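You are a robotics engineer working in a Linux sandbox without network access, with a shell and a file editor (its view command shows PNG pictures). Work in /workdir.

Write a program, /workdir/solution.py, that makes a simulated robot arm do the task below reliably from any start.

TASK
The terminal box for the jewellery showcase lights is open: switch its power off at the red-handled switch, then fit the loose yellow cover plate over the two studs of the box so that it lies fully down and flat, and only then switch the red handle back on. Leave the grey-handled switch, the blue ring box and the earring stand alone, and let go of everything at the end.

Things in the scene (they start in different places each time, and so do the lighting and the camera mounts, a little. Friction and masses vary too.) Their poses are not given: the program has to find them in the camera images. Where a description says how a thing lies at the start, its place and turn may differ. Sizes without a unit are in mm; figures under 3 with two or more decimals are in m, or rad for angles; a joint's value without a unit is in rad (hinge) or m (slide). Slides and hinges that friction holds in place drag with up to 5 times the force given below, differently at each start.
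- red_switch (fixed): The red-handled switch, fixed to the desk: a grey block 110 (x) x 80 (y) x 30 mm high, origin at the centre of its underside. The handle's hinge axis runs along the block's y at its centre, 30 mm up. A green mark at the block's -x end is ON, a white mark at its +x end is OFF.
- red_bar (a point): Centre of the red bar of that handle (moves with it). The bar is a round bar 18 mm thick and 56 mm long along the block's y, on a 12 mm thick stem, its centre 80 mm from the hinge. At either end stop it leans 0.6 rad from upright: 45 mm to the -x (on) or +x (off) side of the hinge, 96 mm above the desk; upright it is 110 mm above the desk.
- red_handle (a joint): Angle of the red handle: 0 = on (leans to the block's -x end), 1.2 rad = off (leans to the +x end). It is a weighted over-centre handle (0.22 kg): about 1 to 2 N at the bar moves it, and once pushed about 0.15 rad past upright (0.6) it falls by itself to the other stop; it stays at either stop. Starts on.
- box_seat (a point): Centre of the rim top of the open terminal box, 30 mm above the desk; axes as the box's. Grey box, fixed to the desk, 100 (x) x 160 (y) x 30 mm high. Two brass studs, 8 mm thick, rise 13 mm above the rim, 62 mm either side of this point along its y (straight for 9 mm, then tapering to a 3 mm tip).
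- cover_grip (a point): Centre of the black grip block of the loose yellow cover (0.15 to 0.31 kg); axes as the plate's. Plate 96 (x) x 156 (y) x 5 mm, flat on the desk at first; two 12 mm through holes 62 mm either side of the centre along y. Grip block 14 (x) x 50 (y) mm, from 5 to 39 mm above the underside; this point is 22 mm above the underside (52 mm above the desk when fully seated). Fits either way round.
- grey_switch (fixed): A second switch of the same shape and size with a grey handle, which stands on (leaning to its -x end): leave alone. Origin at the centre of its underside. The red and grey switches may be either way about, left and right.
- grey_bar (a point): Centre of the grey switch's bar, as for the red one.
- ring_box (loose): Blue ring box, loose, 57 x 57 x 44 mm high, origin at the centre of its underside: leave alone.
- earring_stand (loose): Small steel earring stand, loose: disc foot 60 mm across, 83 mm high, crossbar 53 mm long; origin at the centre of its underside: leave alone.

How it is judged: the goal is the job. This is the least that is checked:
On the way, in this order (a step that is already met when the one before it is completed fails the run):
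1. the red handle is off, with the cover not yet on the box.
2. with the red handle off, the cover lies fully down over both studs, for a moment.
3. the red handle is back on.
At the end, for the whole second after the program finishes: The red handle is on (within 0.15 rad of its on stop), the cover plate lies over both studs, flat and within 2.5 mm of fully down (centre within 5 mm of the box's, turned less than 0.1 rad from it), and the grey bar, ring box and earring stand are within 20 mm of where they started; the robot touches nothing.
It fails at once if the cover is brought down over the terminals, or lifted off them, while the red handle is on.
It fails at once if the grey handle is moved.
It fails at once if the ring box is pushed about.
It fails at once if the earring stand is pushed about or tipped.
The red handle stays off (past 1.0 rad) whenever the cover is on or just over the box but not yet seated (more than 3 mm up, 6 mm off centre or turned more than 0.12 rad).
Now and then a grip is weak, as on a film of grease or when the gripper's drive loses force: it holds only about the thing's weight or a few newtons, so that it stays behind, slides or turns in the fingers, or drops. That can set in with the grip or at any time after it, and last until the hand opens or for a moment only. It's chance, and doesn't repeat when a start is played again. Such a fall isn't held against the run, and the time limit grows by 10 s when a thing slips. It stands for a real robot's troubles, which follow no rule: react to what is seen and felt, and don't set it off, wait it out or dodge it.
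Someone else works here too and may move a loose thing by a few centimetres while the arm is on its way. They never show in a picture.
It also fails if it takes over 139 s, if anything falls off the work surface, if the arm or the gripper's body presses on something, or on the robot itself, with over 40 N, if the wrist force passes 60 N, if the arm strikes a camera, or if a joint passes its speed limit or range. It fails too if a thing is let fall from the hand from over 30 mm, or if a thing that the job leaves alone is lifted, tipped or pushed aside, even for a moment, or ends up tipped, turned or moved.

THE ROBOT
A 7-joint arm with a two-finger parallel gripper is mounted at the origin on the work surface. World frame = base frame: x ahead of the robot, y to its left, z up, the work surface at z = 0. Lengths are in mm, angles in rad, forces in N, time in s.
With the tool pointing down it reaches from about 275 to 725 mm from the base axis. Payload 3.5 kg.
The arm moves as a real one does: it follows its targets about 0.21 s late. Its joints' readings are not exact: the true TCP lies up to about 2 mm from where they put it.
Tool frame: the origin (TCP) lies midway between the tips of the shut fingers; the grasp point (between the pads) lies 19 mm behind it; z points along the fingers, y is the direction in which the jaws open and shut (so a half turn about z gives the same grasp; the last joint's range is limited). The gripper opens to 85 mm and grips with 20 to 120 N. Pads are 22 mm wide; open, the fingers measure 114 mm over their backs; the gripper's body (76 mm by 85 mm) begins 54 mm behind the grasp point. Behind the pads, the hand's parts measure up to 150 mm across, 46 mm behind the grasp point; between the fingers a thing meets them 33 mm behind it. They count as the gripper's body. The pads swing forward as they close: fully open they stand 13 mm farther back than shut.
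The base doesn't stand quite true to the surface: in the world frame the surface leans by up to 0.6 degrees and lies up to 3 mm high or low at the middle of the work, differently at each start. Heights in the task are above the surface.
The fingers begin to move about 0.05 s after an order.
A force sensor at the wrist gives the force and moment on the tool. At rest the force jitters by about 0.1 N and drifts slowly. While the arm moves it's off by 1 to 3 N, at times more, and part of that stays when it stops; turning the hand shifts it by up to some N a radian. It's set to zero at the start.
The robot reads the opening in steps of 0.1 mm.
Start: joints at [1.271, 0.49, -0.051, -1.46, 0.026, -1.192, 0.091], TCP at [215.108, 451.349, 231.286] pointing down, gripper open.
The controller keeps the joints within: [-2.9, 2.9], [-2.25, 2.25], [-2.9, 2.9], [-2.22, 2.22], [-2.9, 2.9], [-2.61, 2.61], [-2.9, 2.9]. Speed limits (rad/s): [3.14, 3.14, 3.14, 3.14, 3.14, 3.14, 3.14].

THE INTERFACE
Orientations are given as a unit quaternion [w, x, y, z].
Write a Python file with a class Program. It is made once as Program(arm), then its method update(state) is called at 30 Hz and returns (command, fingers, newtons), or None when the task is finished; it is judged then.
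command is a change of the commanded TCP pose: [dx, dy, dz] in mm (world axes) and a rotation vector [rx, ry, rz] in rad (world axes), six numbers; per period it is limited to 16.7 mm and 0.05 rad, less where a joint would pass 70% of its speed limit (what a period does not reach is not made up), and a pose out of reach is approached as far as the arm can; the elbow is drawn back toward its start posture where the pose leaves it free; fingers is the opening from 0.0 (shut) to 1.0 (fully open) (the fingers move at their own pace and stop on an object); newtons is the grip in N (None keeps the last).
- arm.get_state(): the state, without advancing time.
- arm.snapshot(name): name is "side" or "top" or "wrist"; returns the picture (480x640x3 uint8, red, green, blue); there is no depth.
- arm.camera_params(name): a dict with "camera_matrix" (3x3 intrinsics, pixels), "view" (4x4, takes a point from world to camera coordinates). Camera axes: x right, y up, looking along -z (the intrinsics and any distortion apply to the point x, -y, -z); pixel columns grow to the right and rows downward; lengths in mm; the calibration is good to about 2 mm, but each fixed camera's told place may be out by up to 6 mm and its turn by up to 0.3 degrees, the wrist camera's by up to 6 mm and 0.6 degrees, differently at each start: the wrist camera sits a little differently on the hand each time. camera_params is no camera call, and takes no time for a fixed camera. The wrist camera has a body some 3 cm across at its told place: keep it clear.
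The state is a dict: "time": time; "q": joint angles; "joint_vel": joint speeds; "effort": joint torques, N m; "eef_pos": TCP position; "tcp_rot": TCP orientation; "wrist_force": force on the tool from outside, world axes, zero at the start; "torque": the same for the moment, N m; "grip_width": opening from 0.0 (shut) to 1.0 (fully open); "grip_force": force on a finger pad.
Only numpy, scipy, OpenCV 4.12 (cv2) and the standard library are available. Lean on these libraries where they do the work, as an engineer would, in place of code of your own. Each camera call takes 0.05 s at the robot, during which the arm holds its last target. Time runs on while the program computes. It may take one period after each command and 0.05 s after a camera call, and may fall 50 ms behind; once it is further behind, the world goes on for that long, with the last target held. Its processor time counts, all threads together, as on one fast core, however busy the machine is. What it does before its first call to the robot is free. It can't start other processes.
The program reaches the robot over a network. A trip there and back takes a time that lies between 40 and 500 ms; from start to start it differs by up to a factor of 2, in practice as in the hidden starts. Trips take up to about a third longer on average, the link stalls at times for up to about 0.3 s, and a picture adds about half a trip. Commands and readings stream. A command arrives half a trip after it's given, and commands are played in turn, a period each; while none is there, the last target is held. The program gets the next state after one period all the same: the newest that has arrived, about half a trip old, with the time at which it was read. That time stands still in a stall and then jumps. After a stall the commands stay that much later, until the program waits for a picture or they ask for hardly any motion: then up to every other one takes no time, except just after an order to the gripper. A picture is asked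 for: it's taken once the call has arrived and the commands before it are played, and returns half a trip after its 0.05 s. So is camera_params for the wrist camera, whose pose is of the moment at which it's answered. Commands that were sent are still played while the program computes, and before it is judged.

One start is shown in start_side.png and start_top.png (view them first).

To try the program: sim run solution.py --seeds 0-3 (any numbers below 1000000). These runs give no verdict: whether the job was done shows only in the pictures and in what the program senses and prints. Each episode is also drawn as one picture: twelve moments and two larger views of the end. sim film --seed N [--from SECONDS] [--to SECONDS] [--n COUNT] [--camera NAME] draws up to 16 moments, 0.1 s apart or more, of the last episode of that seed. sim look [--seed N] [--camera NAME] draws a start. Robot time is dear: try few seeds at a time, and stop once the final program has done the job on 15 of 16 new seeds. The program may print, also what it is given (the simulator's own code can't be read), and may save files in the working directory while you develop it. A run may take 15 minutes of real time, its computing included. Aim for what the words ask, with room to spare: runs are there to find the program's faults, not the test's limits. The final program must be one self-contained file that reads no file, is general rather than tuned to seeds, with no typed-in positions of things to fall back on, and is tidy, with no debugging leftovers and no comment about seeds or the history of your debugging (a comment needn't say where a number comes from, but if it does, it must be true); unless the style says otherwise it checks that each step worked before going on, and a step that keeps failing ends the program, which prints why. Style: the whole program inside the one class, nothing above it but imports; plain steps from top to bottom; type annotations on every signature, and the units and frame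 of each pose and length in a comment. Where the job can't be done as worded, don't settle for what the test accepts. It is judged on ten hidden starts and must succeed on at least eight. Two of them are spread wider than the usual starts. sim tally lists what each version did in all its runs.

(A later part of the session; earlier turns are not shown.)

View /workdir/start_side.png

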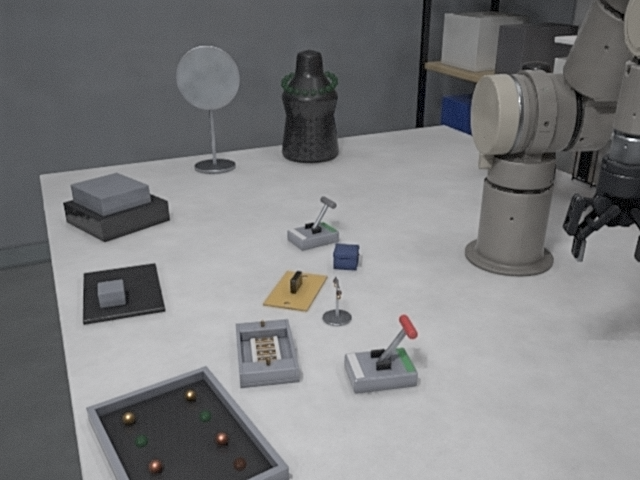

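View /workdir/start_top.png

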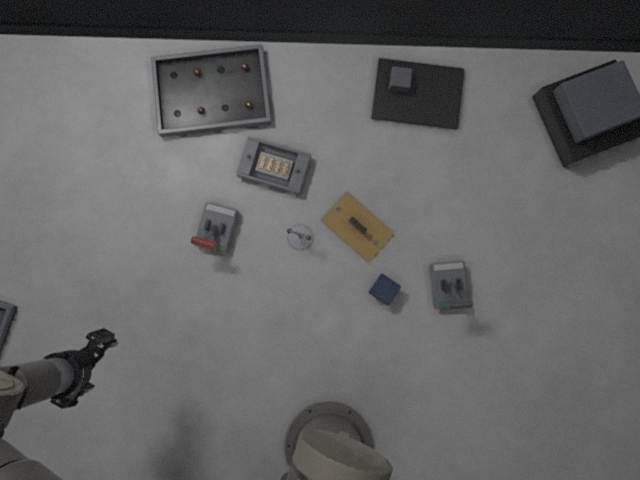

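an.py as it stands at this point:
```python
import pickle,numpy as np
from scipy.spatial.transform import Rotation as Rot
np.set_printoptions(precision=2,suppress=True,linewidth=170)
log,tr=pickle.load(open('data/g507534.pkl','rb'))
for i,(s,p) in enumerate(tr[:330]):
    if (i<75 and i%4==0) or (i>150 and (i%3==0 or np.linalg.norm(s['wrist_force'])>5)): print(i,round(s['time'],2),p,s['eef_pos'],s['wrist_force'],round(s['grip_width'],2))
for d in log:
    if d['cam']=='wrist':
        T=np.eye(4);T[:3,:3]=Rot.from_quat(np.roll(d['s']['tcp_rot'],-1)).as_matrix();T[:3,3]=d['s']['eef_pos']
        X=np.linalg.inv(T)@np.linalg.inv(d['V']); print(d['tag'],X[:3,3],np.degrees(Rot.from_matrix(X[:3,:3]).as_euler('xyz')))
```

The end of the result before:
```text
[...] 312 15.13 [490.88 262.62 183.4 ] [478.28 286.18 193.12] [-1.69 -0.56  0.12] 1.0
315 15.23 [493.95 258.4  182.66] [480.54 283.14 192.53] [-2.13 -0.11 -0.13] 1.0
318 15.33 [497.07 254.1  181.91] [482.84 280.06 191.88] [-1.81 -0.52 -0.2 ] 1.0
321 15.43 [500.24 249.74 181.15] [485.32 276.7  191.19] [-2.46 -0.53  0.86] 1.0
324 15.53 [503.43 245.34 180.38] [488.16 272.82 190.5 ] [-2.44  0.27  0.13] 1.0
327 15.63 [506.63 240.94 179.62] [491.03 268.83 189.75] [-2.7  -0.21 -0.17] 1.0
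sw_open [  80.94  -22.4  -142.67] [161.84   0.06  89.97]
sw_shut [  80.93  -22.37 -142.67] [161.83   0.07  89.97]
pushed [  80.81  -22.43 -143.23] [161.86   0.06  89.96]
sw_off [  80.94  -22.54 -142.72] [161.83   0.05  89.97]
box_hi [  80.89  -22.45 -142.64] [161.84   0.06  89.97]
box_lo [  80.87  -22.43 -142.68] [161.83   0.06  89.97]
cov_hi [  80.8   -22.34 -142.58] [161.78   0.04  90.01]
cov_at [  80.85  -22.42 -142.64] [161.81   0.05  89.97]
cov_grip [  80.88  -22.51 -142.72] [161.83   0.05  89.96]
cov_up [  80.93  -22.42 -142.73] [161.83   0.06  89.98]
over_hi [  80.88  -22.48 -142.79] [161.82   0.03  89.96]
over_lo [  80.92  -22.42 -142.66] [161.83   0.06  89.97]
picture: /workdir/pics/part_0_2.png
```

```bash
cd /workdir; cat > an2.py <<'E'
import pickle,numpy as np,cv2
from scipy.spatial.transform import Rotation as Rot
from scipy.optimize import least_squares
from scipy.ndimage import map_coordinates,gaussian_filter1d
np.set_printoptions(precision=2,suppress=True,linewidth=170)
log,tr=pickle.load(open('data/g507534.pkl','rb'))
D={d['tag']:d for d in log}
def P(d): return d['K']@np.diag([1,-1,-1])@d['V'][:3]
def proj(d,p):
    h=p@P(d)[:,:3].T+P(d)[:,3]; return h[:,:2]/h[:,2:]
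def rect(a,b,z,n=30):
    t=np.linspace(-.85,.85,n); o=np.ones(n)
    p=np.vstack([np.c_[a*o,b*t,z*o],np.c_[-a*o,b*t,z*o],np.c_[a*t,b*o,z*o],np.c_[a*t,-b*o,z*o]])
    nn=np.repeat([[1,0,0],[-1,0,0],[0,1,0],[0,-1,0]],n,0); return p,nn
def W(x,p): return Rot.from_euler('xyz',x[3:6]).apply(p)+x[:3]
def find(d,p,n,reach,sign):
    uv=proj(d,p); t=proj(d,p+np.cross(n,[0,0,1]))-uv; m=np.c_[-t[:,1],t[:,0]]; m/=np.linalg.norm(m,axis=1)[:,None]
    m*=np.sign(((proj(d,p+n)-uv)*m).sum(1))[:,None]
    s=np.arange(-reach,reach,.1); q=uv[:,None]+s[:,None]*m[:,None]
    g=gaussian_filter1d(map_coordinates(d['im'][...,0].astype(float),[q[...,1],q[...,0]],order=1,mode='nearest'),8,axis=1,order=1)*sign
    e=uv+s[g.argmax(1)][:,None]*m; ok=(uv[:,1]>8)&(g.max(1)>.2); return e,m,ok
x=np.array([541,144,0,0,0,1.48, 40,22,18, 48,42.])
parts=lambda x:[(rect(80,50,30),1),(rect(x[6],x[7],x[8]),-1),(rect(x[9],x[10],30),1)]
for reach in (16,10,6,3,3):
    obs=[(d,k,find(d,W(x,p),Rot.from_euler('xyz',x[3:6]).apply(n),reach,sg)) for d in (D['box_hi'],D['box_lo']) for k,((p,n),sg) in enumerate(parts(x))]
    f=lambda x:np.concatenate([(((proj(d,W(x,parts(x)[k][0][0]))-e)*m).sum(1))[ok] for d,k,(e,m,ok) in obs])
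    r=least_squares(f,x,loss='cauchy',f_scale=reach/8); x=r.x; print(x,np.degrees(x[3:5]),np.median(abs(r.fun)))
out=[]
for d in (D['box_hi'],D['box_lo']):
    a=cv2.resize(d['im'][...,::-1],None,fx=3,fy=3,interpolation=cv2.INTER_CUBIC)
    pts=[p for (p,n),s in parts(x)]+[np.array([[s*62,0,z] for s in(1,-1) for z in (30,43)])]
    for u in proj(d,W(x,np.vstack(pts))): cv2.circle(a,tuple(np.round(u*3+1).astype(int)),1,(0,255,0),-1)
    out.append(a[:1000,650:1500])
cv2.imwrite('m.png',np.hstack(out))
E
python3 an2.py
```

View /workdir/m.png

```text
[543.55 139.56   1.1    0.04   0.02   1.49  42.22  21.75  16.42  49.4   39.89] [2.19 1.24] 0.88660693198873
[545.1  138.43   3.59  -0.     0.03   1.48  41.52  23.98  19.55  49.54  39.92] [-0.16  1.6 ] 0.6342164057257162
[545.25 138.65   2.91  -0.01   0.02   1.47  41.74  25.56  18.66  49.6   40.16] [-0.31  1.15] 0.5044245210167887
[544.86 138.46   3.45   0.     0.03   1.48  41.59  25.87  19.21  49.54  39.88] [0.15 1.45] 0.3649647968837709
[544.69 138.33   3.87   0.01   0.03   1.48  41.48  25.95  19.57  49.49  39.73] [0.41 1.74] 0.3371173840678978
```

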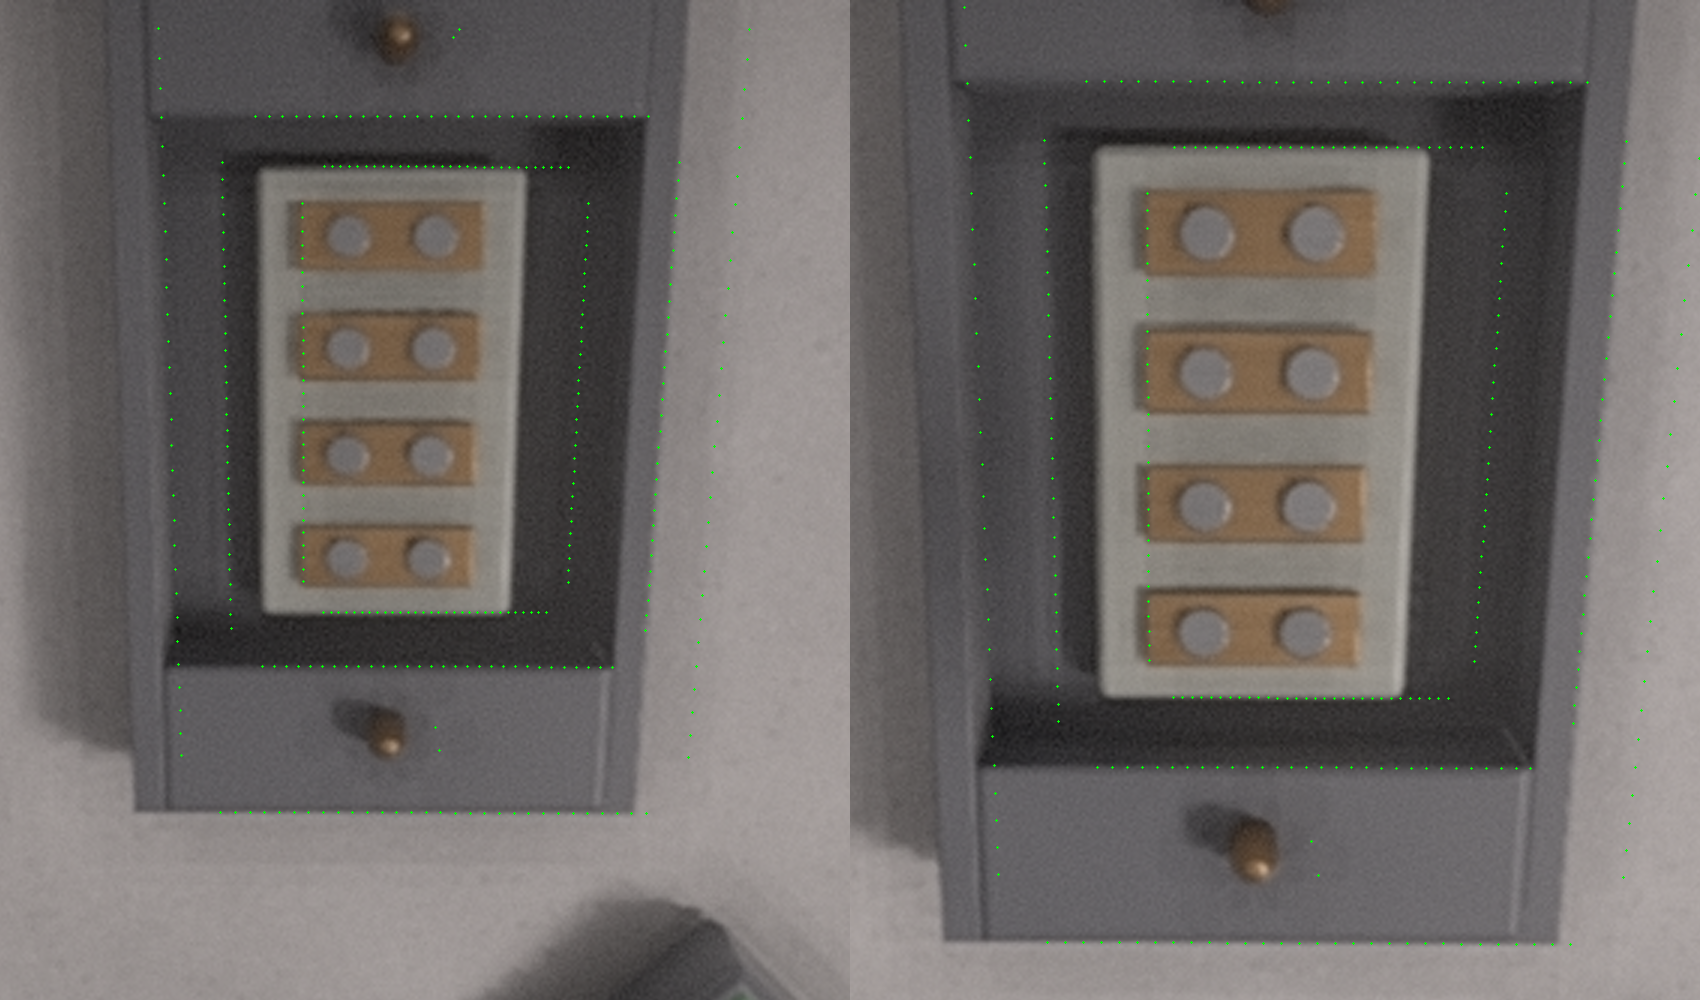

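```bash
cd /workdir; sed -i 's/x=np.array(\[541,144,0,0,0,1.48, 40,22,18, 48,42.\])/x=np.array([555,138,3,0,0,1.48, 41.5,25,19, 49.5,44.])/; s/(16,10,6,3,3)/(6,4,3,3)/' an2.py; python3 an2.py
```

View /workdir/m.png

```text
[554.2  138.13   1.84   0.     0.01   1.48  41.94  24.55  18.39  49.75  43.59] [0.14 0.49] 0.32328081824348637
[554.18 138.28   1.47   0.     0.     1.48  42.05  24.63  17.93  49.79  43.66] [0.16 0.21] 0.2949021123807976
[554.15 138.4    1.15   0.    -0.     1.48  42.19  24.73  17.38  49.84  43.67] [ 0.11 -0.  ] 0.2864407605290702
[554.17 138.4    1.13   0.    -0.     1.48  42.18  24.73  17.4   49.85  43.68] [ 0.06 -0.04] 0.29957113020912385
```

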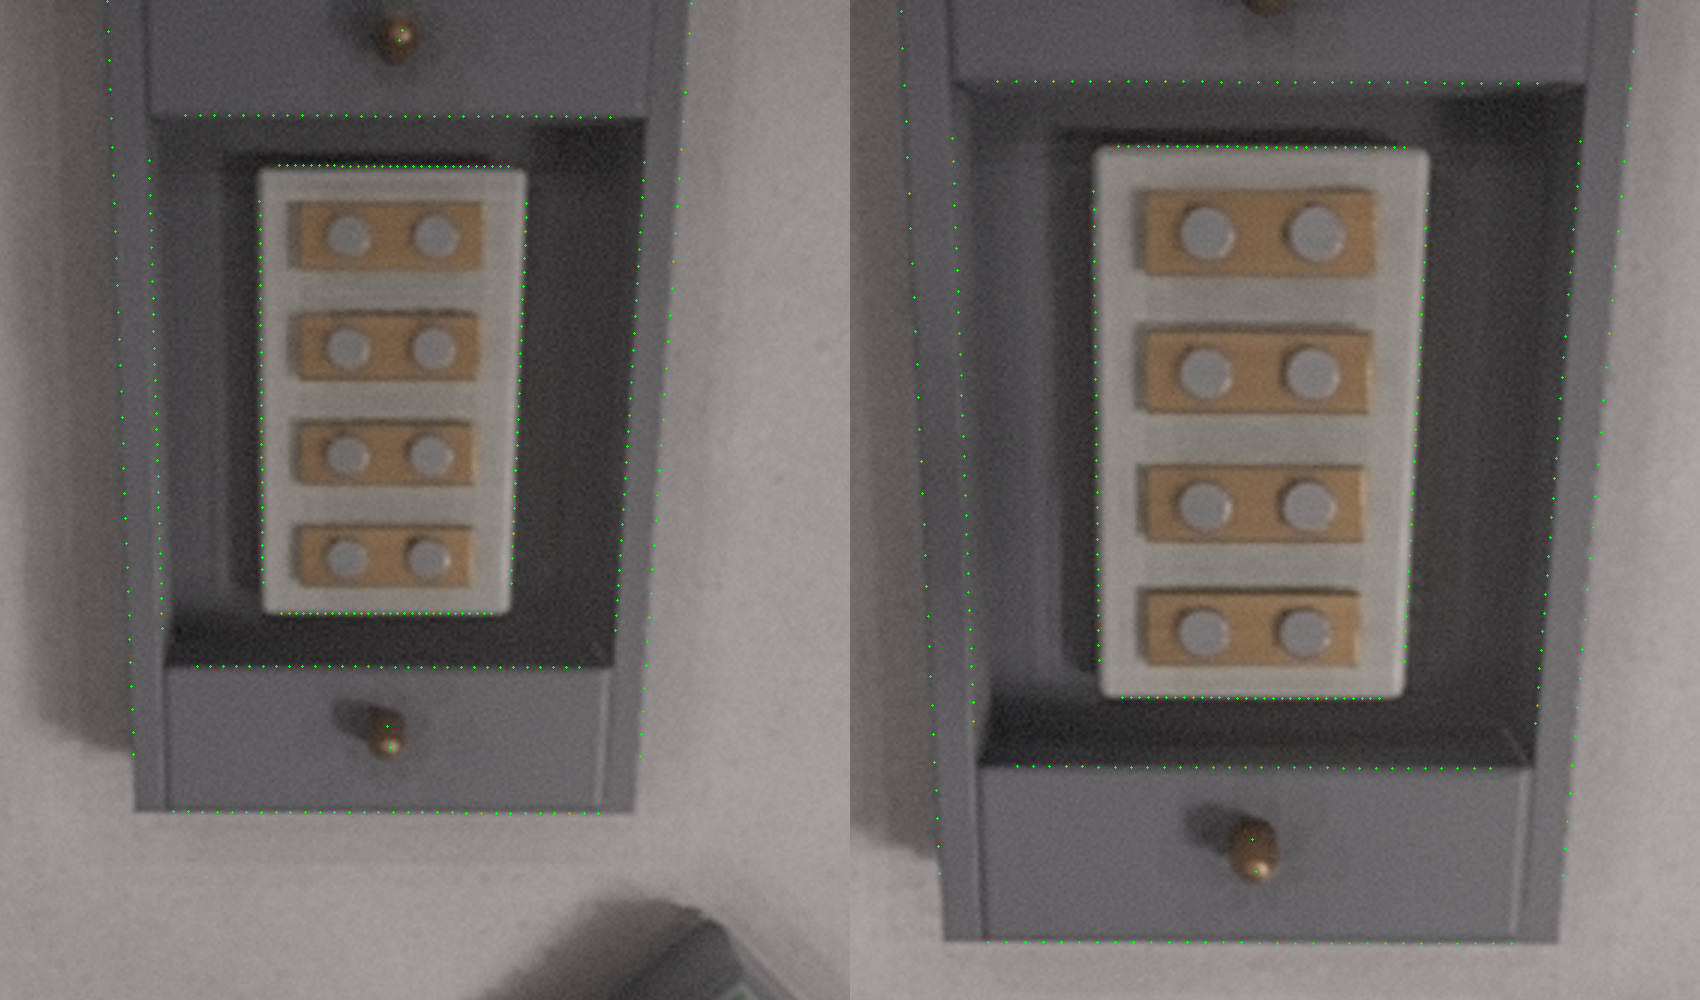

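```bash
cd /workdir; cat > solution.py <<'E'
from collections.abc import Generator, Sequence
from typing import Any

import cv2
import numpy as np
from scipy.ndimage import gaussian_filter1d, map_coordinates
from scipy.optimize import least_squares
from scipy.spatial.transform import Rotation


class Program:
    """Switch the power off, fit the cover on the terminal box, switch the power on.

    Lengths are in mm, angles in rad, forces in N. A pose is a 4x4 matrix, in the world
    frame unless its comment names another. The frames of things, all with z up:
      switch: centre of the block's underside, +x toward OFF;
      box:    centre of the rim top, y along the studs;
      cover:  centre of the plate's underside, y along the holes (seated: cover = box).
    A step is a generator that yields one arm command per period.
    """

    Pose = np.ndarray
    Shot = tuple[np.ndarray, np.ndarray]  # RGB picture, 3x4 projection (world mm to pixels)

    # Switch, mm in its frame; the lean is in rad from upright.
    BLOCK_TOP, LEVER, BAR_X, BAR_Z, LEAN = 30.0, 80.0, 45.0, 96.0, 0.6
    BAR_SIZE = (56.0, 18.0)
    ON, OFF = -1, 1  # the side of the hinge on which the bar rests

    # Box, mm. Rim, studs and terminals' height count from the desk; sizes are (x, y).
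    RIM_Z, STUD_TIP_Z, TERMINALS_Z = 30.0, 43.0, 17.5
    RIM_SIZE, CAVITY_SIZE, TERMINAL_BLOCK_SIZE = (100.0, 160.0), (87.5, 99.7), (49.5, 84.4)
    BRASS_SIZE = (74.0, 38.0)  # the patch of brass terminals: length, width

    # Cover, mm in its frame.
    PLATE_SIZE, PLATE_TOP, GRIP_TOP, HOLE_Y, HOLE_RADIUS = (96.0, 156.0), 5.0, 39.0, 62.0, 6.0

    # Heights in the world frame, mm: of the TCP, and of the carried cover's underside.
    TRAVEL_Z, CARRY_Z = 165.0, 122.0
    # Speeds, mm/s. The last is slow enough to stop on a touch in spite of the link's delay.
    FAST, CARRYING, CAREFUL, FEELING = 280.0, 200.0, 50.0, 6.0
    TURN_RATE, PERIOD = 1.1, 1 / 30  # rad/s, s
    MAX_TWIST = 2.3  # rad, the hand's heading from the arm's direction
    GRIP, STROKE, AJAR = 60.0, 85.0, 0.7  # N; mm; the opening around the grip block

    # Bird's-eye pictures: pixel (column, row, 1) to world (x, y, 1) in mm, and their size.
    PLAN_TO_WORLD = np.array([[2.0, 0.0, 160.0], [0.0, 2.0, -600.0], [0.0, 0.0, 1.0]])
    PLAN_SIZE = (320, 600)

    def __init__(self, arm: Any) -> None:
        self.arm = arm
        camera = arm.camera_params("wrist")
        self.state = arm.get_state()
        self.home = self.tool()  # TCP pose that is clear of the top camera's view
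        self.target = self.tool()  # TCP pose that has been commanded so far
        self.wrist_matrix = camera["camera_matrix"]
        self.wrist_view = camera["view"] @ self.tool()  # tool frame to camera frame
        # Cover pose in the tool frame when gripped: fingertips 13 mm above its underside.
        self.hold = self.pose(0, 0, 13, np.pi / 2) @ np.diag([1.0, -1.0, -1.0, 1.0])
        self.clutter = np.empty((0, 2))  # world (x, y), mm: outlines not to carry over
        self.felt = np.zeros(3)  # force that stopped the last move, N, world axes
        self.fingers = 1.0
        self.steps = self.job()

    def update(self, state: dict[str, Any]) -> tuple[np.ndarray, float, float] | None:
        self.state = state
        try:
            return next(self.steps), self.fingers, self.GRIP
        except StopIteration:
            print("Done: the cover is seated and the power is back on.")
        except RuntimeError as reason:
            print(f"Stopped: {reason}.")
        return None

    # ------------------------------------------------------------------ the job

    def job(self) -> Generator[np.ndarray, None, None]:
        switch, box, cover = yield from self.survey()
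        switch = yield from self.locate_switch(switch)
        yield from self.throw_handle(switch, self.OFF)
        box = yield from self.locate_box(box)
        cover = yield from self.locate_cover(cover, box)
        attempts = 0
        while not self.is_seated(cover, box):
            attempts += 1
            if attempts > 5:
                raise RuntimeError("the cover is not seated after five attempts; power left off")
            cover = yield from self.fit_cover(cover, box)
            cover = yield from self.locate_cover(cover, box)
        yield from self.throw_handle(switch, self.ON)
        self.fingers = 1.0
        yield from self.settle()

    def survey(self) -> Generator[np.ndarray, None, tuple[Pose, Pose, Pose]]:
        """Rough poses of the red switch, the box and the cover from the top camera."""
        for _ in range(3):
            shot = yield from self.look("top")
            switch, box, cover = self.spot_switch(shot), self.spot_box(shot), self.spot_cover(shot)
            if switch is not None and box is not None and cover is not None:
                break
        else:
            raise RuntimeError("the top camera does not show the red switch, the box and the cover")
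        self.clutter = self.spot_clutter(shot, [box, cover])
        # The cover fits either way round: take the way that turns the hand least.
        efforts = [(self.turning(self.either_way(cover, way), way), way) for way in self.both_ways(box)]
        box = efforts[int(efforts[1][0] < efforts[0][0])][1]
        return switch, box, cover

    def locate_switch(self, switch: Pose) -> Generator[np.ndarray, None, Pose]:
        """The red switch's pose from close by, while its handle is still on."""
        self.fingers = 0.0
        for _ in range(3):
            yield from self.travel(self.switch_view(switch))
            seen = self.spot_switch((yield from self.look("wrist")))
            if seen is not None:
                if self.distance(seen, switch) < 25 and seen[:3, 0] @ switch[:3, 0] > 0.9:
                    return seen
                switch = seen
        raise RuntimeError("the wrist camera does not find the red switch")

    def throw_handle(self, switch: Pose, side: int) -> Generator[np.ndarray, None, None]:
        """Push the red bar over centre with shut fingers, and see that it has reached its stop."""
        self.fingers = 0.0
        for end in (0.33, 0.42, 0.5):  # rad past upright
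            # Fingertips in the switch frame, mm: 20 behind the bar's centre and 17 below it.
            # They follow its arc, for a level push would jam the pads against the rising bar.
            leans = np.linspace(-self.LEAN, end, 12)
            xs = self.LEVER * np.sin(leans) - 20
            zs = self.LEVER * np.cos(leans) + self.BLOCK_TOP - 17
            xs, zs = np.r_[xs[0] - 16, xs], np.r_[zs[0] - 8, zs]
            arc = [switch @ self.hand(side * x, 0, z) for x, z in zip(xs, zs)]
            yield from self.travel(self.at_height(arc[0], 125))
            yield from self.settle()
            if (yield from self.move(arc[:1], 1.5 * self.CAREFUL, limit=12)):
                yield from self.move(arc[1:], self.CAREFUL, limit=20)
            yield from self.move([self.raised(self.target @ self.pose(-8 * side, 0, 0), 8)], self.CAREFUL)
            yield from self.travel(self.switch_view(switch))
            bar = self.spot_bar((yield from self.look("wrist")))
            if bar is not None and self.distance(bar, switch @ self.pose(side * self.BAR_X, 0, self.BAR_Z)) < 8:
                return
        raise RuntimeError(f"the red handle does not go {'on' if side == self.ON else 'off'}")

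    def locate_box(self, box: Pose) -> Generator[np.ndarray, None, Pose]:
        """The box's pose, seen with the hand turned as it will be when it sets the cover down.

        The held cover is measured by the same camera, so the error of its mount cancels.
        """
        self.fingers = 1.0
        for height in (100, 115, 130):  # TCP, mm, world frame
            yield from self.travel(self.at_height(self.grasp(box), height))
            shot = yield from self.look("wrist")
            rough = self.spot_box(shot)
            if rough is None:
                continue
            box = rough if rough[:3, 1] @ box[:3, 1] > 0 else self.both_ways(rough)[1]
            seen = self.measure_box(shot, box)
            if seen is not None:
                # A rim seen high or low is due to the desk or to the camera's mount: split it.
                self.hold[2, 3] -= (seen[2, 3] - self.RIM_Z) / 2
                return seen
        raise RuntimeError("the wrist camera does not find the terminal box")

    def locate_cover(self, cover: Pose, box: Pose) -> Generator[np.ndarray, None, Pose]:
        """The pose of the loose cover, flat or askew, searched for from where it should be."""
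        self.fingers = 1.0
        for _ in range(5):
            cover = self.either_way(self.levelled(cover), box)
            yield from self.travel(self.at_height(self.grasp(cover), self.TRAVEL_Z))
            shot = yield from self.look("wrist")
            rough = self.spot_cover(shot)
            if rough is None:
                yield from self.travel(self.home)
                rough = self.spot_cover((yield from self.look("top")))
            elif (seen := self.measure_loose_cover(shot, rough)) is not None:
                return self.either_way(seen, box)
            if rough is not None:
                cover = rough
        raise RuntimeError("the cover is not to be found lying with its grip block up")

    def fit_cover(self, cover: Pose, box: Pose) -> Generator[np.ndarray, None, Pose]:
        """One attempt to bring the cover onto the studs. Returns about where it was left."""
        cover, ready = yield from self.reach_for(cover)
        if not ready:
            return cover
        pick = self.target  # TCP pose at the grip
        held = yield from self.pick_up(cover)
        if held is not None and (yield from self.carry(held, box)):
            if (yield from self.seat(held, box)):
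                yield from self.let_go()
                return box
        if self.is_holding():
            print("The cover is not safely in the fingers: setting it down to grip it anew.")
            yield from self.put_back(pick)
        else:
            print("The cover has slipped out of the fingers: looking for it.")
        cover = self.tool() @ self.hold
        yield from self.let_go()
        return cover

    def reach_for(self, cover: Pose) -> Generator[np.ndarray, None, tuple[Pose, bool]]:
        """Bring the fingers around the grip block, after a last look in case it was moved."""
        self.fingers = self.AJAR
        yield from self.travel(self.grasp(cover) @ self.pose(0, 0, -48))
        seen = self.measure_cover((yield from self.look("wrist")), cover)
        if seen is None or self.distance(seen, cover) > 12:
            print("The cover is no longer where it was seen: looking for it.")
            return cover, False
        grasp = self.grasp(seen)
        clear = yield from self.move([grasp @ self.pose(0, 0, -35), grasp], self.CAREFUL, limit=10)
        return seen, clear

    def pick_up(self, cover: Pose) -> Generator[np.ndarray, None, Pose | None]:
        """Grip and lift. Returns the cover's pose in the tool frame if it sits firmly."""
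        yield from self.settle()
        expected = np.linalg.inv(self.tool()) @ cover  # tool frame
        self.fingers = 0.0
        yield from self.settle(20)
        if not self.is_holding():
            return None
        yield from self.move([self.raised(self.target, 20)], self.CAREFUL, limit=25)
        held = yield from self.see_held(expected)
        if held is None:
            return None
        # The jaws centre the grip block, so its offset along them is the camera mount's error.
        self.hold[1, 3] = expected[1, 3] = held[1, 3]
        slip = np.linalg.inv(expected) @ held  # cover frame
        firm = self.state["grip_force"] > self.GRIP / 3
        return held if firm and self.distance(expected, held) < 5 and self.tilt(slip) < 0.1 else None

    def carry(self, held: Pose, box: Pose) -> Generator[np.ndarray, None, bool]:
        """Carry the cover (held: tool frame) to above the box, over bare desk where possible."""
        start, end = self.levelled(self.target @ held), self.levelled(box)
        ends = self.coordinates([self.at_height(start, self.CARRY_Z), self.at_height(end, self.CARRY_Z)], np.pi / 2)
        across = np.array([ends[0, 1] - ends[1, 1], ends[1, 0] - ends[0, 0]])
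        across /= max(np.linalg.norm(across), 200.0)
        shares = np.linspace(0, 1, 13)
        routes, costs = [], []
        for bow in (0, 30, -30, 60, -60, 90, -90):  # mm sideways at mid-route
            points = ends[0] + np.outer(shares, ends[1] - ends[0])
            points[:, :2] += np.outer(bow * np.sin(np.pi * shares), across)
            radii = np.linalg.norm(points[:, :2], axis=1)
            if bow == 0 or 330 < radii[1:-1].min() and radii[1:-1].max() < 700:
                routes.append([self.pose(*point) for point in points])
                costs.append(sum(self.under(pose, self.clutter, margin).any()
                                 for pose in routes[-1] for margin in (0, 20, 40)) + abs(bow) / 30)
        route = routes[int(np.argmin(costs))] + [self.raised(box, 45)]
        path = [self.at_height(self.target, self.CARRY_Z)] + [pose @ np.linalg.inv(held) for pose in route]
        return (yield from self.move(path, self.CARRYING, limit=20, loaded=True))

    def seat(self, held: Pose, box: Pose) -> Generator[np.ndarray, None, bool]:
        """Lower the cover (held: tool frame) over the studs until it is seen to lie on the rim."""
        aim = box.copy()
        held = yield from self.see_held(held)
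        for _ in range(3):
            if held is None:
                return False
            seated = aim @ np.linalg.inv(held)  # TCP pose
            above = self.raised(seated, self.STUD_TIP_Z - self.RIM_Z + 4)
            yield from self.move([above], self.CAREFUL, limit=12)
            yield from self.settle()
            yield from self.move([above], self.CAREFUL)
            if not (yield from self.move([self.raised(seated, -1)], self.FEELING, limit=8, loaded=True)):
                # A stud's taper pushes the cover the way it has to go: give way by 1.5 mm.
                if (push := np.linalg.norm(self.felt[:2])) > 2.5:
                    aim[:2, 3] += 1.5 * self.felt[:2] / push
            held = yield from self.see_held(held)
            if held is not None and self.is_seated(self.tool() @ held, box):
                return True
        return False

    def see_held(self, held: Pose) -> Generator[np.ndarray, None, Pose | None]:
        """The cover's pose in the tool frame now, given the last known; None if it isn't held."""
        shot = yield from self.look("wrist")
        if not self.is_holding():
            return None
        seen = self.measure_cover(shot, self.tool() @ held, in_jaws=True)
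        return None if seen is None else np.linalg.inv(self.tool()) @ seen

    def put_back(self, pick: Pose) -> Generator[np.ndarray, None, None]:
        """Set the cover down gently at the TCP pose where it was gripped."""
        if np.linalg.norm((self.target - pick)[:2, 3]) > 10:
            yield from self.travel(self.raised(pick, 35), self.CARRYING)
        yield from self.settle()
        yield from self.move([pick], 1.5 * self.FEELING, limit=6)
        yield from self.settle()

    def let_go(self) -> Generator[np.ndarray, None, None]:
        """Open the fingers and draw them back along the grip block."""
        self.fingers = self.AJAR
        for _ in range(4):
            yield from self.settle()
            if self.state["grip_width"] > self.AJAR / 2:
                yield from self.move([self.target @ self.pose(0, 0, -35)], self.CARRYING)
                return
        raise RuntimeError("the fingers do not open")

    def is_holding(self) -> bool:
        return 7 < self.state["grip_width"] * self.STROKE < 30  # mm between the pads

    def is_seated(self, cover: Pose, box: Pose) -> bool:
        offset = np.linalg.inv(box) @ cover  # box frame
        centred = np.linalg.norm(offset[:2, 3]) < 4 and abs(offset[1, 0]) < 0.05
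        return bool(centred and offset[2, 3] < 2.5 and self.tilt(offset) < 0.04)

    # ------------------------------------------------------------------ motion

    def travel(self, goal: Pose, speed: float = FAST) -> Generator[np.ndarray, None, None]:
        """Take the TCP up, across above everything on the desk, and down to the goal."""
        path = [self.at_height(pose, max(pose[2, 3], self.TRAVEL_Z)) for pose in (self.target, goal)]
        if not (yield from self.move(path + [goal], speed, limit=30)):
            raise RuntimeError("the hand has run into something")

    def move(self, path: Sequence[Pose], speed: float, limit: float = np.inf,
             loaded: bool = False) -> Generator[np.ndarray, None, bool]:
        """Move the TCP smoothly through the poses at the speed (mm/s).

        Stops and returns False if the wrist force changes by the limit (N) or if, when
        loaded, the cover leaves the fingers.
        """
        upright = np.diag([1.0, -1.0, -1.0, 1.0])
        knots = self.coordinates([pose @ upright for pose in (self.target, *path)])
        legs = np.diff(knots, axis=0)
        times = np.r_[0, np.cumsum(np.maximum(np.linalg.norm(legs[:, :3], axis=1) / speed,
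                                              np.linalg.norm(legs[:, 3:], axis=1) / self.TURN_RATE) + 1e-6)]
        ticks = np.arange(-0.2, times[-1] + 0.2 + self.PERIOD, self.PERIOD)
        points = np.column_stack([np.interp(ticks, times, column) for column in knots.T])
        rest = self.state["wrist_force"]
        for point in gaussian_filter1d(points, 2.0, axis=0, mode="nearest", radius=6):
            yield self.command(self.pose(*point) @ upright)
            self.felt = self.state["wrist_force"] - rest
            if np.linalg.norm(self.felt) > limit or loaded and not self.is_holding():
                yield from self.move([self.tool()], self.FAST)
                return False
        return True

    def command(self, goal: Pose) -> np.ndarray:
        """The change of the commanded TCP pose (mm and rad, world axes) that leads to the goal."""
        turn = Rotation.from_matrix(goal[:3, :3] @ self.target[:3, :3].T).as_rotvec()
        shift = goal[:3, 3] - self.target[:3, 3]
        self.target = goal
        return np.r_[shift, turn]

    def settle(self, periods: int = 12) -> Generator[np.ndarray, None, None]:
        """Let the arm come to rest, and count further moves from where it really is."""
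        for _ in range(periods):
            yield np.zeros(6)
        self.arm.camera_params("wrist")  # answered once all commands have been played
        self.state = self.arm.get_state()
        self.target = self.tool()

    def look(self, name: str) -> Generator[np.ndarray, None, Shot]:
        """Settle and take a picture."""
        for _ in range(14):
            yield np.zeros(6)
        picture = self.arm.snapshot(name).astype(np.float32)
        self.state = self.arm.get_state()
        self.target = self.tool()
        if name == "wrist":
            matrix, view = self.wrist_matrix, self.wrist_view @ np.linalg.inv(self.tool())
        else:
            camera = self.arm.camera_params(name)
            matrix, view = camera["camera_matrix"], camera["view"]
        return picture, matrix @ np.diag([1.0, -1.0, -1.0]) @ view[:3]

    # ------------------------------------------------------------------ rough vision

    def spot_bar(self, shot: Shot) -> Pose | None:
        """Pose of the red bar at either stop, y along it."""
        red, green, blue = cv2.split(self.plan(shot, self.BAR_Z))
        redness = (red - green) / (red + green + blue + 0.2)
        return self.blob(redness, (0.12, 0.16, 0.2, 0.25), self.BAR_SIZE, self.BAR_Z, 0.35)

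    def spot_switch(self, shot: Shot) -> Pose | None:
        """Pose of the red switch with its handle on: the white mark tells which way it faces."""
        bar = self.spot_bar(shot)
        if bar is None:
            return None
        ways = [way @ self.pose(self.BAR_X, 0, -self.BAR_Z) for way in self.both_ways(bar)]
        contrasts = []
        for switch in ways:
            # Brightness of strips across the block's top at x (mm, switch frame).
            strips = [self.sample(shot, switch, [[x, y, self.BLOCK_TOP] for y in range(-24, 25, 4)]).mean()
                      for x in (0, 10, 20, 28, 44, 48)]
            contrasts.append(max(strips[4:]) / (max(strips[:4]) + 1))
        return ways[int(np.argmax(contrasts))] if max(contrasts) > 1.15 else None

    def spot_box(self, shot: Shot) -> Pose | None:
        """Pose of the box, from its patch of brass terminals."""
        red, _, blue = cv2.split(cv2.GaussianBlur(self.plan(shot, self.TERMINALS_Z + 2), (0, 0), 2))
        warmth = (red - blue) / (red + blue + 0.2)
        return self.blob(warmth, (0.02, 0.03, 0.045, 0.06, 0.08, 0.1), self.BRASS_SIZE, self.RIM_Z, 0.3)

    def spot_cover(self, shot: Shot) -> Pose | None:
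        """Pose of the cover, or of the part of it in view, as if it lay flat on the desk."""
        red, green, blue = cv2.split(self.plan(shot, self.PLATE_TOP))
        yellowness = (np.minimum(red, green) - blue) / (red + green + blue + 0.2)
        return self.blob(yellowness, (0.06, 0.09), self.PLATE_SIZE[::-1], 0, 1.0)

    def spot_clutter(self, shot: Shot, known: Sequence[Pose]) -> np.ndarray:
        """World (x, y) in mm of the outlines within reach, other than those of the known things."""
        grey = cv2.GaussianBlur(self.plan(shot, self.RIM_Z).mean(axis=2), (0, 0), 1)
        rows, columns = np.nonzero(cv2.Canny(cv2.convertScaleAbs(grey, alpha=128), 35, 60))
        points = (np.c_[columns, rows, np.ones(len(rows))] @ self.PLAN_TO_WORLD.T)[:, :2]
        for pose in known:
            points = points[~self.under(pose, points, 28)]
        return points[np.linalg.norm(points, axis=1) < 725]

    def plan(self, shot: Shot, height: float) -> np.ndarray:
        """Bird's-eye picture of the plane at the height (mm, world), scaled so that the desk is 1."""
        picture, projection = shot
        on_plane = np.c_[projection[:, :2], projection[:, 2] * height + projection[:, 3]]
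        plan = cv2.warpPerspective(cv2.GaussianBlur(picture, (0, 0), 0.8), on_plane @ self.PLAN_TO_WORLD,
                                   self.PLAN_SIZE, flags=cv2.INTER_LINEAR | cv2.WARP_INVERSE_MAP)
        pixels = plan[::3, ::3].reshape(-1, 3)
        lit = pixels[pixels.min(axis=1) > 0.6 * np.percentile(picture[::8, ::8, 2], 80)]
        return plan / np.median(lit, axis=0) if len(lit) else plan

    def blob(self, score: np.ndarray, levels: Sequence[float], size: Sequence[float], height: float,
             tolerance: float) -> Pose | None:
        """Pose, y along it, of the bird's-eye patch nearest in size (length, width; mm).

        The tolerance is on the logarithm of the sizes' ratio; the height (mm, world) is passed on.
        """
        best = None
        for level in levels:
            for outline in cv2.findContours(np.uint8(score > level), cv2.RETR_EXTERNAL, cv2.CHAIN_APPROX_SIMPLE)[0]:
                m = cv2.moments(cv2.convexHull(outline))
                if m["m00"] < 30:
                    continue
                spreads, axes = np.linalg.eigh(np.array([[m["mu20"], m["mu11"]], [m["mu11"], m["mu02"]]]) / m["m00"])
                sides = (np.sqrt(12 * spreads[::-1]) + 1) * self.PLAN_TO_WORLD[0, 0]
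                x, y, _ = self.PLAN_TO_WORLD @ [m["m10"] / m["m00"], m["m01"] / m["m00"], 1]
                misfit = np.linalg.norm(np.log(sides / size))
                if misfit < tolerance and 220 < np.hypot(x, y) < 780:
                    tolerance, best = misfit, self.pose(x, y, height, np.arctan2(axes[1, 0], axes[0, 0]))
        return best

    # ------------------------------------------------------------------ fine vision

    def measure_box(self, shot: Shot, box: Pose) -> Pose | None:
        """Fit the edges of the rim, the cavity and the white terminal block."""
        rim, cavity, block = (self.rectangle(size) for size in
                              (self.RIM_SIZE, self.CAVITY_SIZE, self.TERMINAL_BLOCK_SIZE))
        block[:, 2] = self.TERMINALS_Z - self.RIM_Z
        rim[:, 3:] *= -1  # these two are brighter outside
        cavity[:, 3:] *= -1
        level = np.array([0, 0, 0.3, 200, 200, 0])  # pixels per mm and per rad away from the guess
        red = shot[0][..., 0]
        box, _ = self.fit_edges(red, shot[1], block, 0, box, (14, 6), level * 4)
        box, share = self.fit_edges(red, shot[1], np.r_[rim, cavity, block], 0,
                                    self.levelled(box), (7, 4, 3), level)
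        return box if share > 0.6 else None

    def measure_loose_cover(self, shot: Shot, rough: Pose) -> Pose | None:
        """The cover's pose from a flat guess; it may lean on something."""
        for pitch, roll in ((0, 0), (0.3, 0), (-0.3, 0), (0, 0.25), (0, -0.25)):  # rad
            seen = self.measure_cover(shot, rough @ self.pose(0, 0, 20 * bool(pitch or roll), 0, pitch, roll))
            if seen is not None and self.tilt(seen) < 0.7:
                return seen
        return None

    def measure_cover(self, shot: Shot, cover: Pose, in_jaws: bool = False) -> Pose | None:
        """Fit the edges of the yellow plate and its holes, and check for the black grip block."""
        picture, projection = shot
        yellow = picture @ np.float32([0.5, 0.5, -1])
        turns = np.linspace(0, 2 * np.pi, 10, endpoint=False)
        ring = np.c_[np.cos(turns), np.sin(turns), 0 * turns]
        holes = [np.c_[self.HOLE_RADIUS * ring + [0, y, 0], -ring] for y in (-self.HOLE_Y, self.HOLE_Y)]
        outline, edges = self.rectangle(self.PLATE_SIZE), np.vstack([self.rectangle(self.PLATE_SIZE), *holes])
        outline[:, 2] = edges[:, 2] = self.PLATE_TOP
        # Pixels per mm and per rad away from the guess: the jaws keep the plate from rolling.
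        steady = np.array([0, 0, 0, 2, 400 if in_jaws else 2, 0])
        cover, _ = self.fit_edges(yellow, projection, outline, self.PLATE_TOP, cover, (60, 30, 12), steady + 10 * (steady > 0))
        cover, share = self.fit_edges(yellow, projection, edges, self.PLATE_TOP, cover, (6, 3), steady)
        block = self.sample(shot, cover, [[0, y, self.GRIP_TOP] for y in (8, 12, 16)]).mean(axis=0)
        plate = self.sample(shot, cover, [[x, 50, self.PLATE_TOP] for x in (-30, 30)]).mean(axis=0)
        return cover if share > 0.7 and block[0] - block[2] < (plate[0] - plate[2]) / 2 else None

    def fit_edges(self, channel: np.ndarray, projection: np.ndarray, edges: np.ndarray, wall: float,
                  guess: Pose, reaches: Sequence[int], stiffness: np.ndarray) -> tuple[Pose, float]:
        """Refine a thing's pose by moving its edges onto the steps in a wrist picture's channel.

        Each row of edges is a point (mm) and a direction toward the darker side, in the thing's
        frame. Where the wall below an edge faces the camera, the step is at its foot, that many
        mm lower. Each round searches its reach (pixels); the stiffness draws the six coordinates
        toward the guess. Returns the pose and the share of the edges in view that agree with it.
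        """
        eye = np.linalg.inv(self.wrist_view)[:3, 3]  # camera, mm, tool frame
        change = np.zeros(6)  # mm and rad, in the frame of the guess

        def misses(trial: np.ndarray) -> np.ndarray:
            pixels = self.project(projection, guess @ self.pose(*trial[[0, 1, 2, 5, 4, 3]]), points[found])
            return np.sum((pixels - steps[found]) * normals[found], axis=1)

        def residuals(trial: np.ndarray) -> np.ndarray:
            return np.r_[reach / 6 * np.arcsinh(misses(trial) / (reach / 6)), stiffness * trial]

        for reach in reaches:
            pose = guess @ self.pose(*change[[0, 1, 2, 5, 4, 3]])
            in_tool = np.linalg.inv(self.tool()) @ pose
            points, outward = edges[:, :3].copy(), edges[:, 3:]
            sight = self.transform(in_tool, points) - eye
            points[np.sum(sight * (outward @ in_tool[:3, :3].T), axis=1) < 0, 2] -= wall
            pixels = self.project(projection, pose, points)
            # In view: inside the picture, and ahead of the fingers or in the gap between them.
            at_tips = eye - sight * eye[2] / sight[:, 2:]  # mm, tool frame
            gap = self.state["grip_width"] * self.STROKE / 2 - 10
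            in_view = (at_tips[:, 0] > 18) | (np.abs(at_tips[:, 1]) < gap)
            in_view &= np.all((pixels > 4) & (pixels < np.array(channel.shape[::-1]) - 5), axis=1)
            along = self.project(projection, pose, points + np.cross(outward, [0, 0, 1])) - pixels
            normals = np.c_[along[:, 1], -along[:, 0]] / np.linalg.norm(along, axis=1, keepdims=True)
            offsets = np.arange(-reach, reach + 0.1, 0.25)
            lines = pixels[:, None] + offsets[:, None] * normals[:, None]
            profiles = sum(map_coordinates(channel, (lines + shift * normals[:, None, ::-1] * [1, -1]).T[::-1],
                                           order=1, mode="nearest").T for shift in (-2, -1, 0, 1, 2)) / 5
            falls = -4 * gaussian_filter1d(profiles, 4, axis=1, order=1, mode="nearest")  # per pixel
            steps = lines[np.arange(len(lines)), falls.argmax(axis=1)]
            found = in_view & (falls.max(axis=1) > 2)
            if found.sum() < 0.3 * len(edges):
                return guess, 0.0
            change = least_squares(residuals, change, x_scale=[1, 1, 1, 0.01, 0.01, 0.01], max_nfev=15).x
        return guess @ self.pose(*change[[0, 1, 2, 5, 4, 3]]), np.sum(np.abs(misses(change)) < 1.2) / in_view.sum()

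    def sample(self, shot: Shot, pose: Pose, points: Sequence[Sequence[float]]) -> np.ndarray:
        """The colours at the points (mm, in the pose's frame)."""
        pixels = self.project(shot[1], pose, np.array(points, dtype=float)).astype(np.float32)
        return cv2.remap(shot[0], pixels[None], None, cv2.INTER_LINEAR, borderMode=cv2.BORDER_REPLICATE)[0]

    def project(self, projection: np.ndarray, pose: Pose, points: np.ndarray) -> np.ndarray:
        """The pixels (column, row) of the points (mm, in the pose's frame)."""
        rays = self.transform(projection @ pose, points)
        return rays[:, :2] / rays[:, 2:]

    @staticmethod
    def rectangle(size: Sequence[float]) -> np.ndarray:
        """Points (mm) and outward directions on the sides of a centred rectangle of size (x, y)."""
        x, y = size[0] / 2, size[1] / 2
        shares = np.linspace(-0.9, 0.9, 20)
        return np.array([row for s in shares for side in (-1, 1)
                         for row in ([side * x, s * y, 0, side, 0, 0], [s * x, side * y, 0, 0, side, 0])])

    # ------------------------------------------------------------------ geometry

    def tool(self) -> Pose:
        """The TCP's pose as last read."""
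        pose = self.pose(*self.state["eef_pos"])
        pose[:3, :3] = Rotation.from_quat(np.roll(self.state["tcp_rot"], -1)).as_matrix()
        return pose

    def hand(self, x: float, y: float, z: float) -> Pose:
        """TCP pose at the point (mm), pointing down, with the camera toward +x of the same frame."""
        return self.pose(x, y, z, roll=np.pi)

    def switch_view(self, switch: Pose) -> Pose:
        """TCP pose from which the wrist camera sees the bar at both stops."""
        return switch @ self.hand(-35, 0, 185)

    def grasp(self, cover: Pose) -> Pose:
        """TCP pose that grips the cover; a tilt within the noise of measuring is ignored."""
        return (self.levelled(cover) if self.tilt(cover) < 0.04 else cover) @ np.linalg.inv(self.hold)

    def both_ways(self, pose: Pose) -> tuple[Pose, Pose]:
        return pose, pose @ self.pose(0, 0, 0, np.pi)

    def either_way(self, cover: Pose, box: Pose) -> Pose:
        """Of the cover's two equal poses, the one that is brought to the box with less turning."""
        ways = self.both_ways(cover)
        return ways[int(np.argmin([self.turning(way, box) for way in ways]))]

    def turning(self, cover: Pose, box: Pose) -> float:
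        """The hand's turn (rad) from cover to box, with a penalty near the last joint's limits."""
        knots = self.coordinates([cover, box], np.pi / 2)
        twists = np.abs(knots[:, 3] + np.pi / 2 - np.arctan2(knots[:, 1], knots[:, 0]))
        return abs(knots[1, 3] - knots[0, 3]) + 0.1 * twists.sum() + 10 * np.sum(twists > self.MAX_TWIST)

    def under(self, cover: Pose, points: np.ndarray, margin: float) -> np.ndarray:
        """Which world points (x, y; mm) lie within the margin (mm) of a level cover's outline."""
        local = (points - cover[:2, 3]) @ cover[:2, :2]
        return np.all(np.abs(local) < np.array(self.PLATE_SIZE) / 2 + margin, axis=1)

    def levelled(self, pose: Pose) -> Pose:
        return self.pose(*pose[:3, 3], np.arctan2(-pose[0, 1], pose[1, 1]))

    def raised(self, pose: Pose, rise: float) -> Pose:
        """The pose moved up by the rise (mm, world)."""
        return self.pose(0, 0, rise) @ pose

    def at_height(self, pose: Pose, height: float) -> Pose:
        """The pose moved straight up or down to the height (mm, world)."""
        return self.raised(pose, height - pose[2, 3])

    @staticmethod
    def pose(x: float, y: float, z: float, yaw: float = 0, pitch: float = 0, roll: float = 0) -> Pose:
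        """Pose from a position (mm) and turns (rad) about z, then the new y, then the new x."""
        pose = np.eye(4)
        pose[:3, :3] = Rotation.from_euler("ZYX", [yaw, pitch, roll]).as_matrix()
        pose[:3, 3] = x, y, z
        return pose

    @staticmethod
    def coordinates(poses: Sequence[Pose], lead: float = 0) -> np.ndarray:
        """Rows of x, y, z (mm, world), yaw, pitch, roll (rad) of the poses.

        The hand's heading, yaw + lead, is kept within half a turn of the arm's direction,
        so that interpolating between rows never winds the last joint through its limit.
        """
        stack = np.array(poses)
        rows = np.c_[stack[:, :3, 3], Rotation.from_matrix(stack[:, :3, :3]).as_euler("ZYX")]
        centre = np.arctan2(rows[:, 1], rows[:, 0]) - lead
        rows[:, 3] = centre + (rows[:, 3] - centre + np.pi) % (2 * np.pi) - np.pi
        return rows

    @staticmethod
    def transform(matrix: np.ndarray, points: np.ndarray) -> np.ndarray:
        return points @ matrix[:3, :3].T + matrix[:3, 3]

    @staticmethod
    def distance(one: Pose, other: Pose) -> float:
        """The distance (mm) between two poses in the same frame."""
        return float(np.linalg.norm(one[:3, 3] - other[:3, 3]))

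    @staticmethod
    def tilt(pose: Pose) -> float:
        """The angle (rad) between the pose's z axis and that of the frame it is given in."""
        return float(np.arccos(np.clip(pose[2, 2], -1, 1)))
E
cat > off.py <<'E'
import pickle,numpy as np,cv2,time
from solution import Program
np.set_printoptions(precision=2,suppress=True,linewidth=170)
log,tr=pickle.load(open('data/g507534.pkl','rb'))
D={d['tag']:d for d in log}
class A:
    def camera_params(s,n): return dict(camera_matrix=D['sw_open']['K'],view=D['sw_open']['V'])
    def get_state(s): return D['sw_open']['s']
p=Program(A())
def S(t):
    d=D[t]; p.state=d['s']; return d['im'].astype('f4'),d['K']@np.diag([1,-1,-1])@d['V'][:3]
def c(T): 
    if T is None: return None
    r=p.coordinates([T])[0]; r[3:]=np.degrees(r[3:]); return r
fe=p.fit_edges
def f2(*a):
    t=time.process_time(); r=fe(*a); print('    fit',c(r[0]),round(r[1],2),round(time.process_time()-t,3)); return r
p.fit_edges=f2
s=S('top'); print(c(p.spot_switch(s)),c(p.spot_box(s)),c(p.spot_cover(s)))
for t in('sw_open','sw_shut'): print(t,c(p.spot_switch(S(t))))
print(c(p.spot_bar(S('sw_off'))))
for t in('box_hi','box_lo'): s=S(t); b=p.spot_box(s); print(t,c(b),c(p.measure_box(s,b)))
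s=S('cov_hi'); b=p.spot_cover(s); cv=p.measure_loose_cover(s,b); print(c(b),c(cv))
s=S('cov_at'); cv=p.measure_cover(s,cv); print(c(cv)); h=np.linalg.inv(p.tool())@cv; print(c(h))
for t in('cov_grip','cov_up','over_hi','over_lo'): s=S(t); print(t,c(np.linalg.inv(p.tool())@p.measure_cover(s,p.tool()@h,True)))
# top pictures with borrowed calibration
P=S('top')[1]; out=[]
for i in range(1,7):
    im=cv2.imread(f'pics/look_{i}.png'); s=(im[...,::-1].astype('f4'),P)
    a,b,d=p.spot_switch(s),p.spot_box(s),p.spot_cover(s); print(c(a),c(b),c(d))
    cl=p.spot_clutter(s,[b,d])
    for u in p.project(P,np.eye(4),np.c_[cl,np.full(len(cl),30)]): im[int(u[1])%480,int(u[0])%640]=(0,255,255)
    for T in(a,b,d):
        u=p.project(P,T,np.array([[0,0,0],[50,0,0.]])).astype(int); cv2.arrowedLine(im,tuple(u[0]),tuple(u[1]),(255,0,255),1)
    out.append(im)
cv2.imwrite('m.png',np.vstack([np.hstack(out[:3]),np.hstack(out[3:])]))
E
python3 off.py
```

```text
[502.41 331.96   0.    38.46   0.     0.  ] [543.7  145.55  30.   174.78   0.     0.  ] [ 619.92 -208.95    0.   -156.01    0.      0.  ]
sw_open [502.69 323.78   0.    38.21   0.     0.  ]
sw_shut [503.13 323.35   0.    38.21   0.     0.  ]
[ 538.63  352.16   96.   -140.97    0.      0.  ]
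    fit [554.28 138.75  29.97 174.56  -0.     0.  ] 1.0 0.01
    fit [554.25 138.6   30.51 174.56   0.06  -0.13] 0.86 0.017
box_hi [554.57 138.29  30.   175.16   0.     0.  ] [554.25 138.6   30.51 174.56   0.06  -0.13]
    fit [554.   138.4   30.53 174.6    0.    -0.  ] 1.0 0.008
    fit [554.03 138.31  31.08 174.57   0.03  -0.06] 0.88 0.018
box_lo [553.92 138.74  30.   174.44   0.     0.  ] [554.03 138.31  31.08 174.57   0.03  -0.06]
    fit [ 628.71 -217.55    1.39 -155.49    0.03   -0.04] 1.0 0.022
    fit [ 628.66 -217.44    1.3  -155.48   -0.11    0.08] 0.99 0.009
[ 627.98 -215.93    0.   -155.46    0.      0.  ] [ 628.66 -217.44    1.3  -155.48   -0.11    0.08]
    fit [ 628.54 -216.57    0.75 -155.36   -0.28   -0.03] 1.0 0.022
    fit [ 628.56 -216.55    0.83 -155.38   -0.44   -0.19] 0.95 0.014
[ 628.56 -216.55    0.83 -155.38   -0.44   -0.19]
[ 12.1   -1.44  19.36  89.28   0.39 178.97]
    fit [ 630.69 -216.37    1.01 -156.03   -0.41   -0.13] 1.0 0.022
    fit [ 630.69 -216.37    0.96 -156.04   -0.41   -0.04] 0.98 0.007
cov_grip [ 12.69  -3.29  19.34  89.91   0.41 179.13]
    fit [ 630.73 -216.21  116.78 -156.01   -0.4    -0.28] 1.0 0.02
    fit [ 630.73 -216.21  116.75 -156.01   -0.4    -0.2 ] 0.98 0.007
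cov_up [ 12.7   -3.34  19.49  89.92   0.4  178.98]
    fit [547.55 135.85 116.75 174.77  -0.45  -0.06] 1.0 0.021
    fit [547.54 135.85 116.74 174.77  -0.44  -0.04] 1.0 0.007
over_hi [ 12.69  -3.48  19.43  89.96   0.4  179.11]
    fit [547.57 135.78  56.78 174.76  -0.43  -0.11] 1.0 0.021
    fit [547.56 135.79  56.76 174.73  -0.41  -0.06] 0.96 0.008
over_lo [ 12.81  -3.43  19.27  90.     0.39 179.1 ]
[502.38 331.93  -0.    38.46   0.     0.  ] [543.75 145.42  30.   175.03   0.     0.  ] [ 619.97 -208.89    0.   -155.91    0.      0.  ]
[ 413.74 -298.79   -0.    -16.91    0.      0.  ] [584.74 173.61  30.   175.58   0.     0.  ] [ 622.57 -197.83    0.   -110.54    0.      0.  ]
[499.48 374.35   0.    32.17   0.     0.  ] [ 553.   -154.88   30.   -183.52    0.      0.  ] [633.7   62.98   0.   178.41   0.     0.  ]
[ 501.4  -309.24    0.    -32.      0.      0.  ] [602.15 254.46  30.   175.78   0.     0.  ] [ 669.12  -27.09    0.   -127.08    0.      0.  ]
[427.18 401.03   0.   -19.92   0.     0.  ] [ 679.74 -182.68   30.   -182.87    0.      0.  ] [593.54 242.28   0.   173.75   0.     0.  ]
[ 466.92 -200.67    0.     23.33    0.      0.  ] [654.78 229.4   30.   160.87   0.     0.  ] [ 641.   -213.92    0.   -193.42    0.      0.  ]
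```

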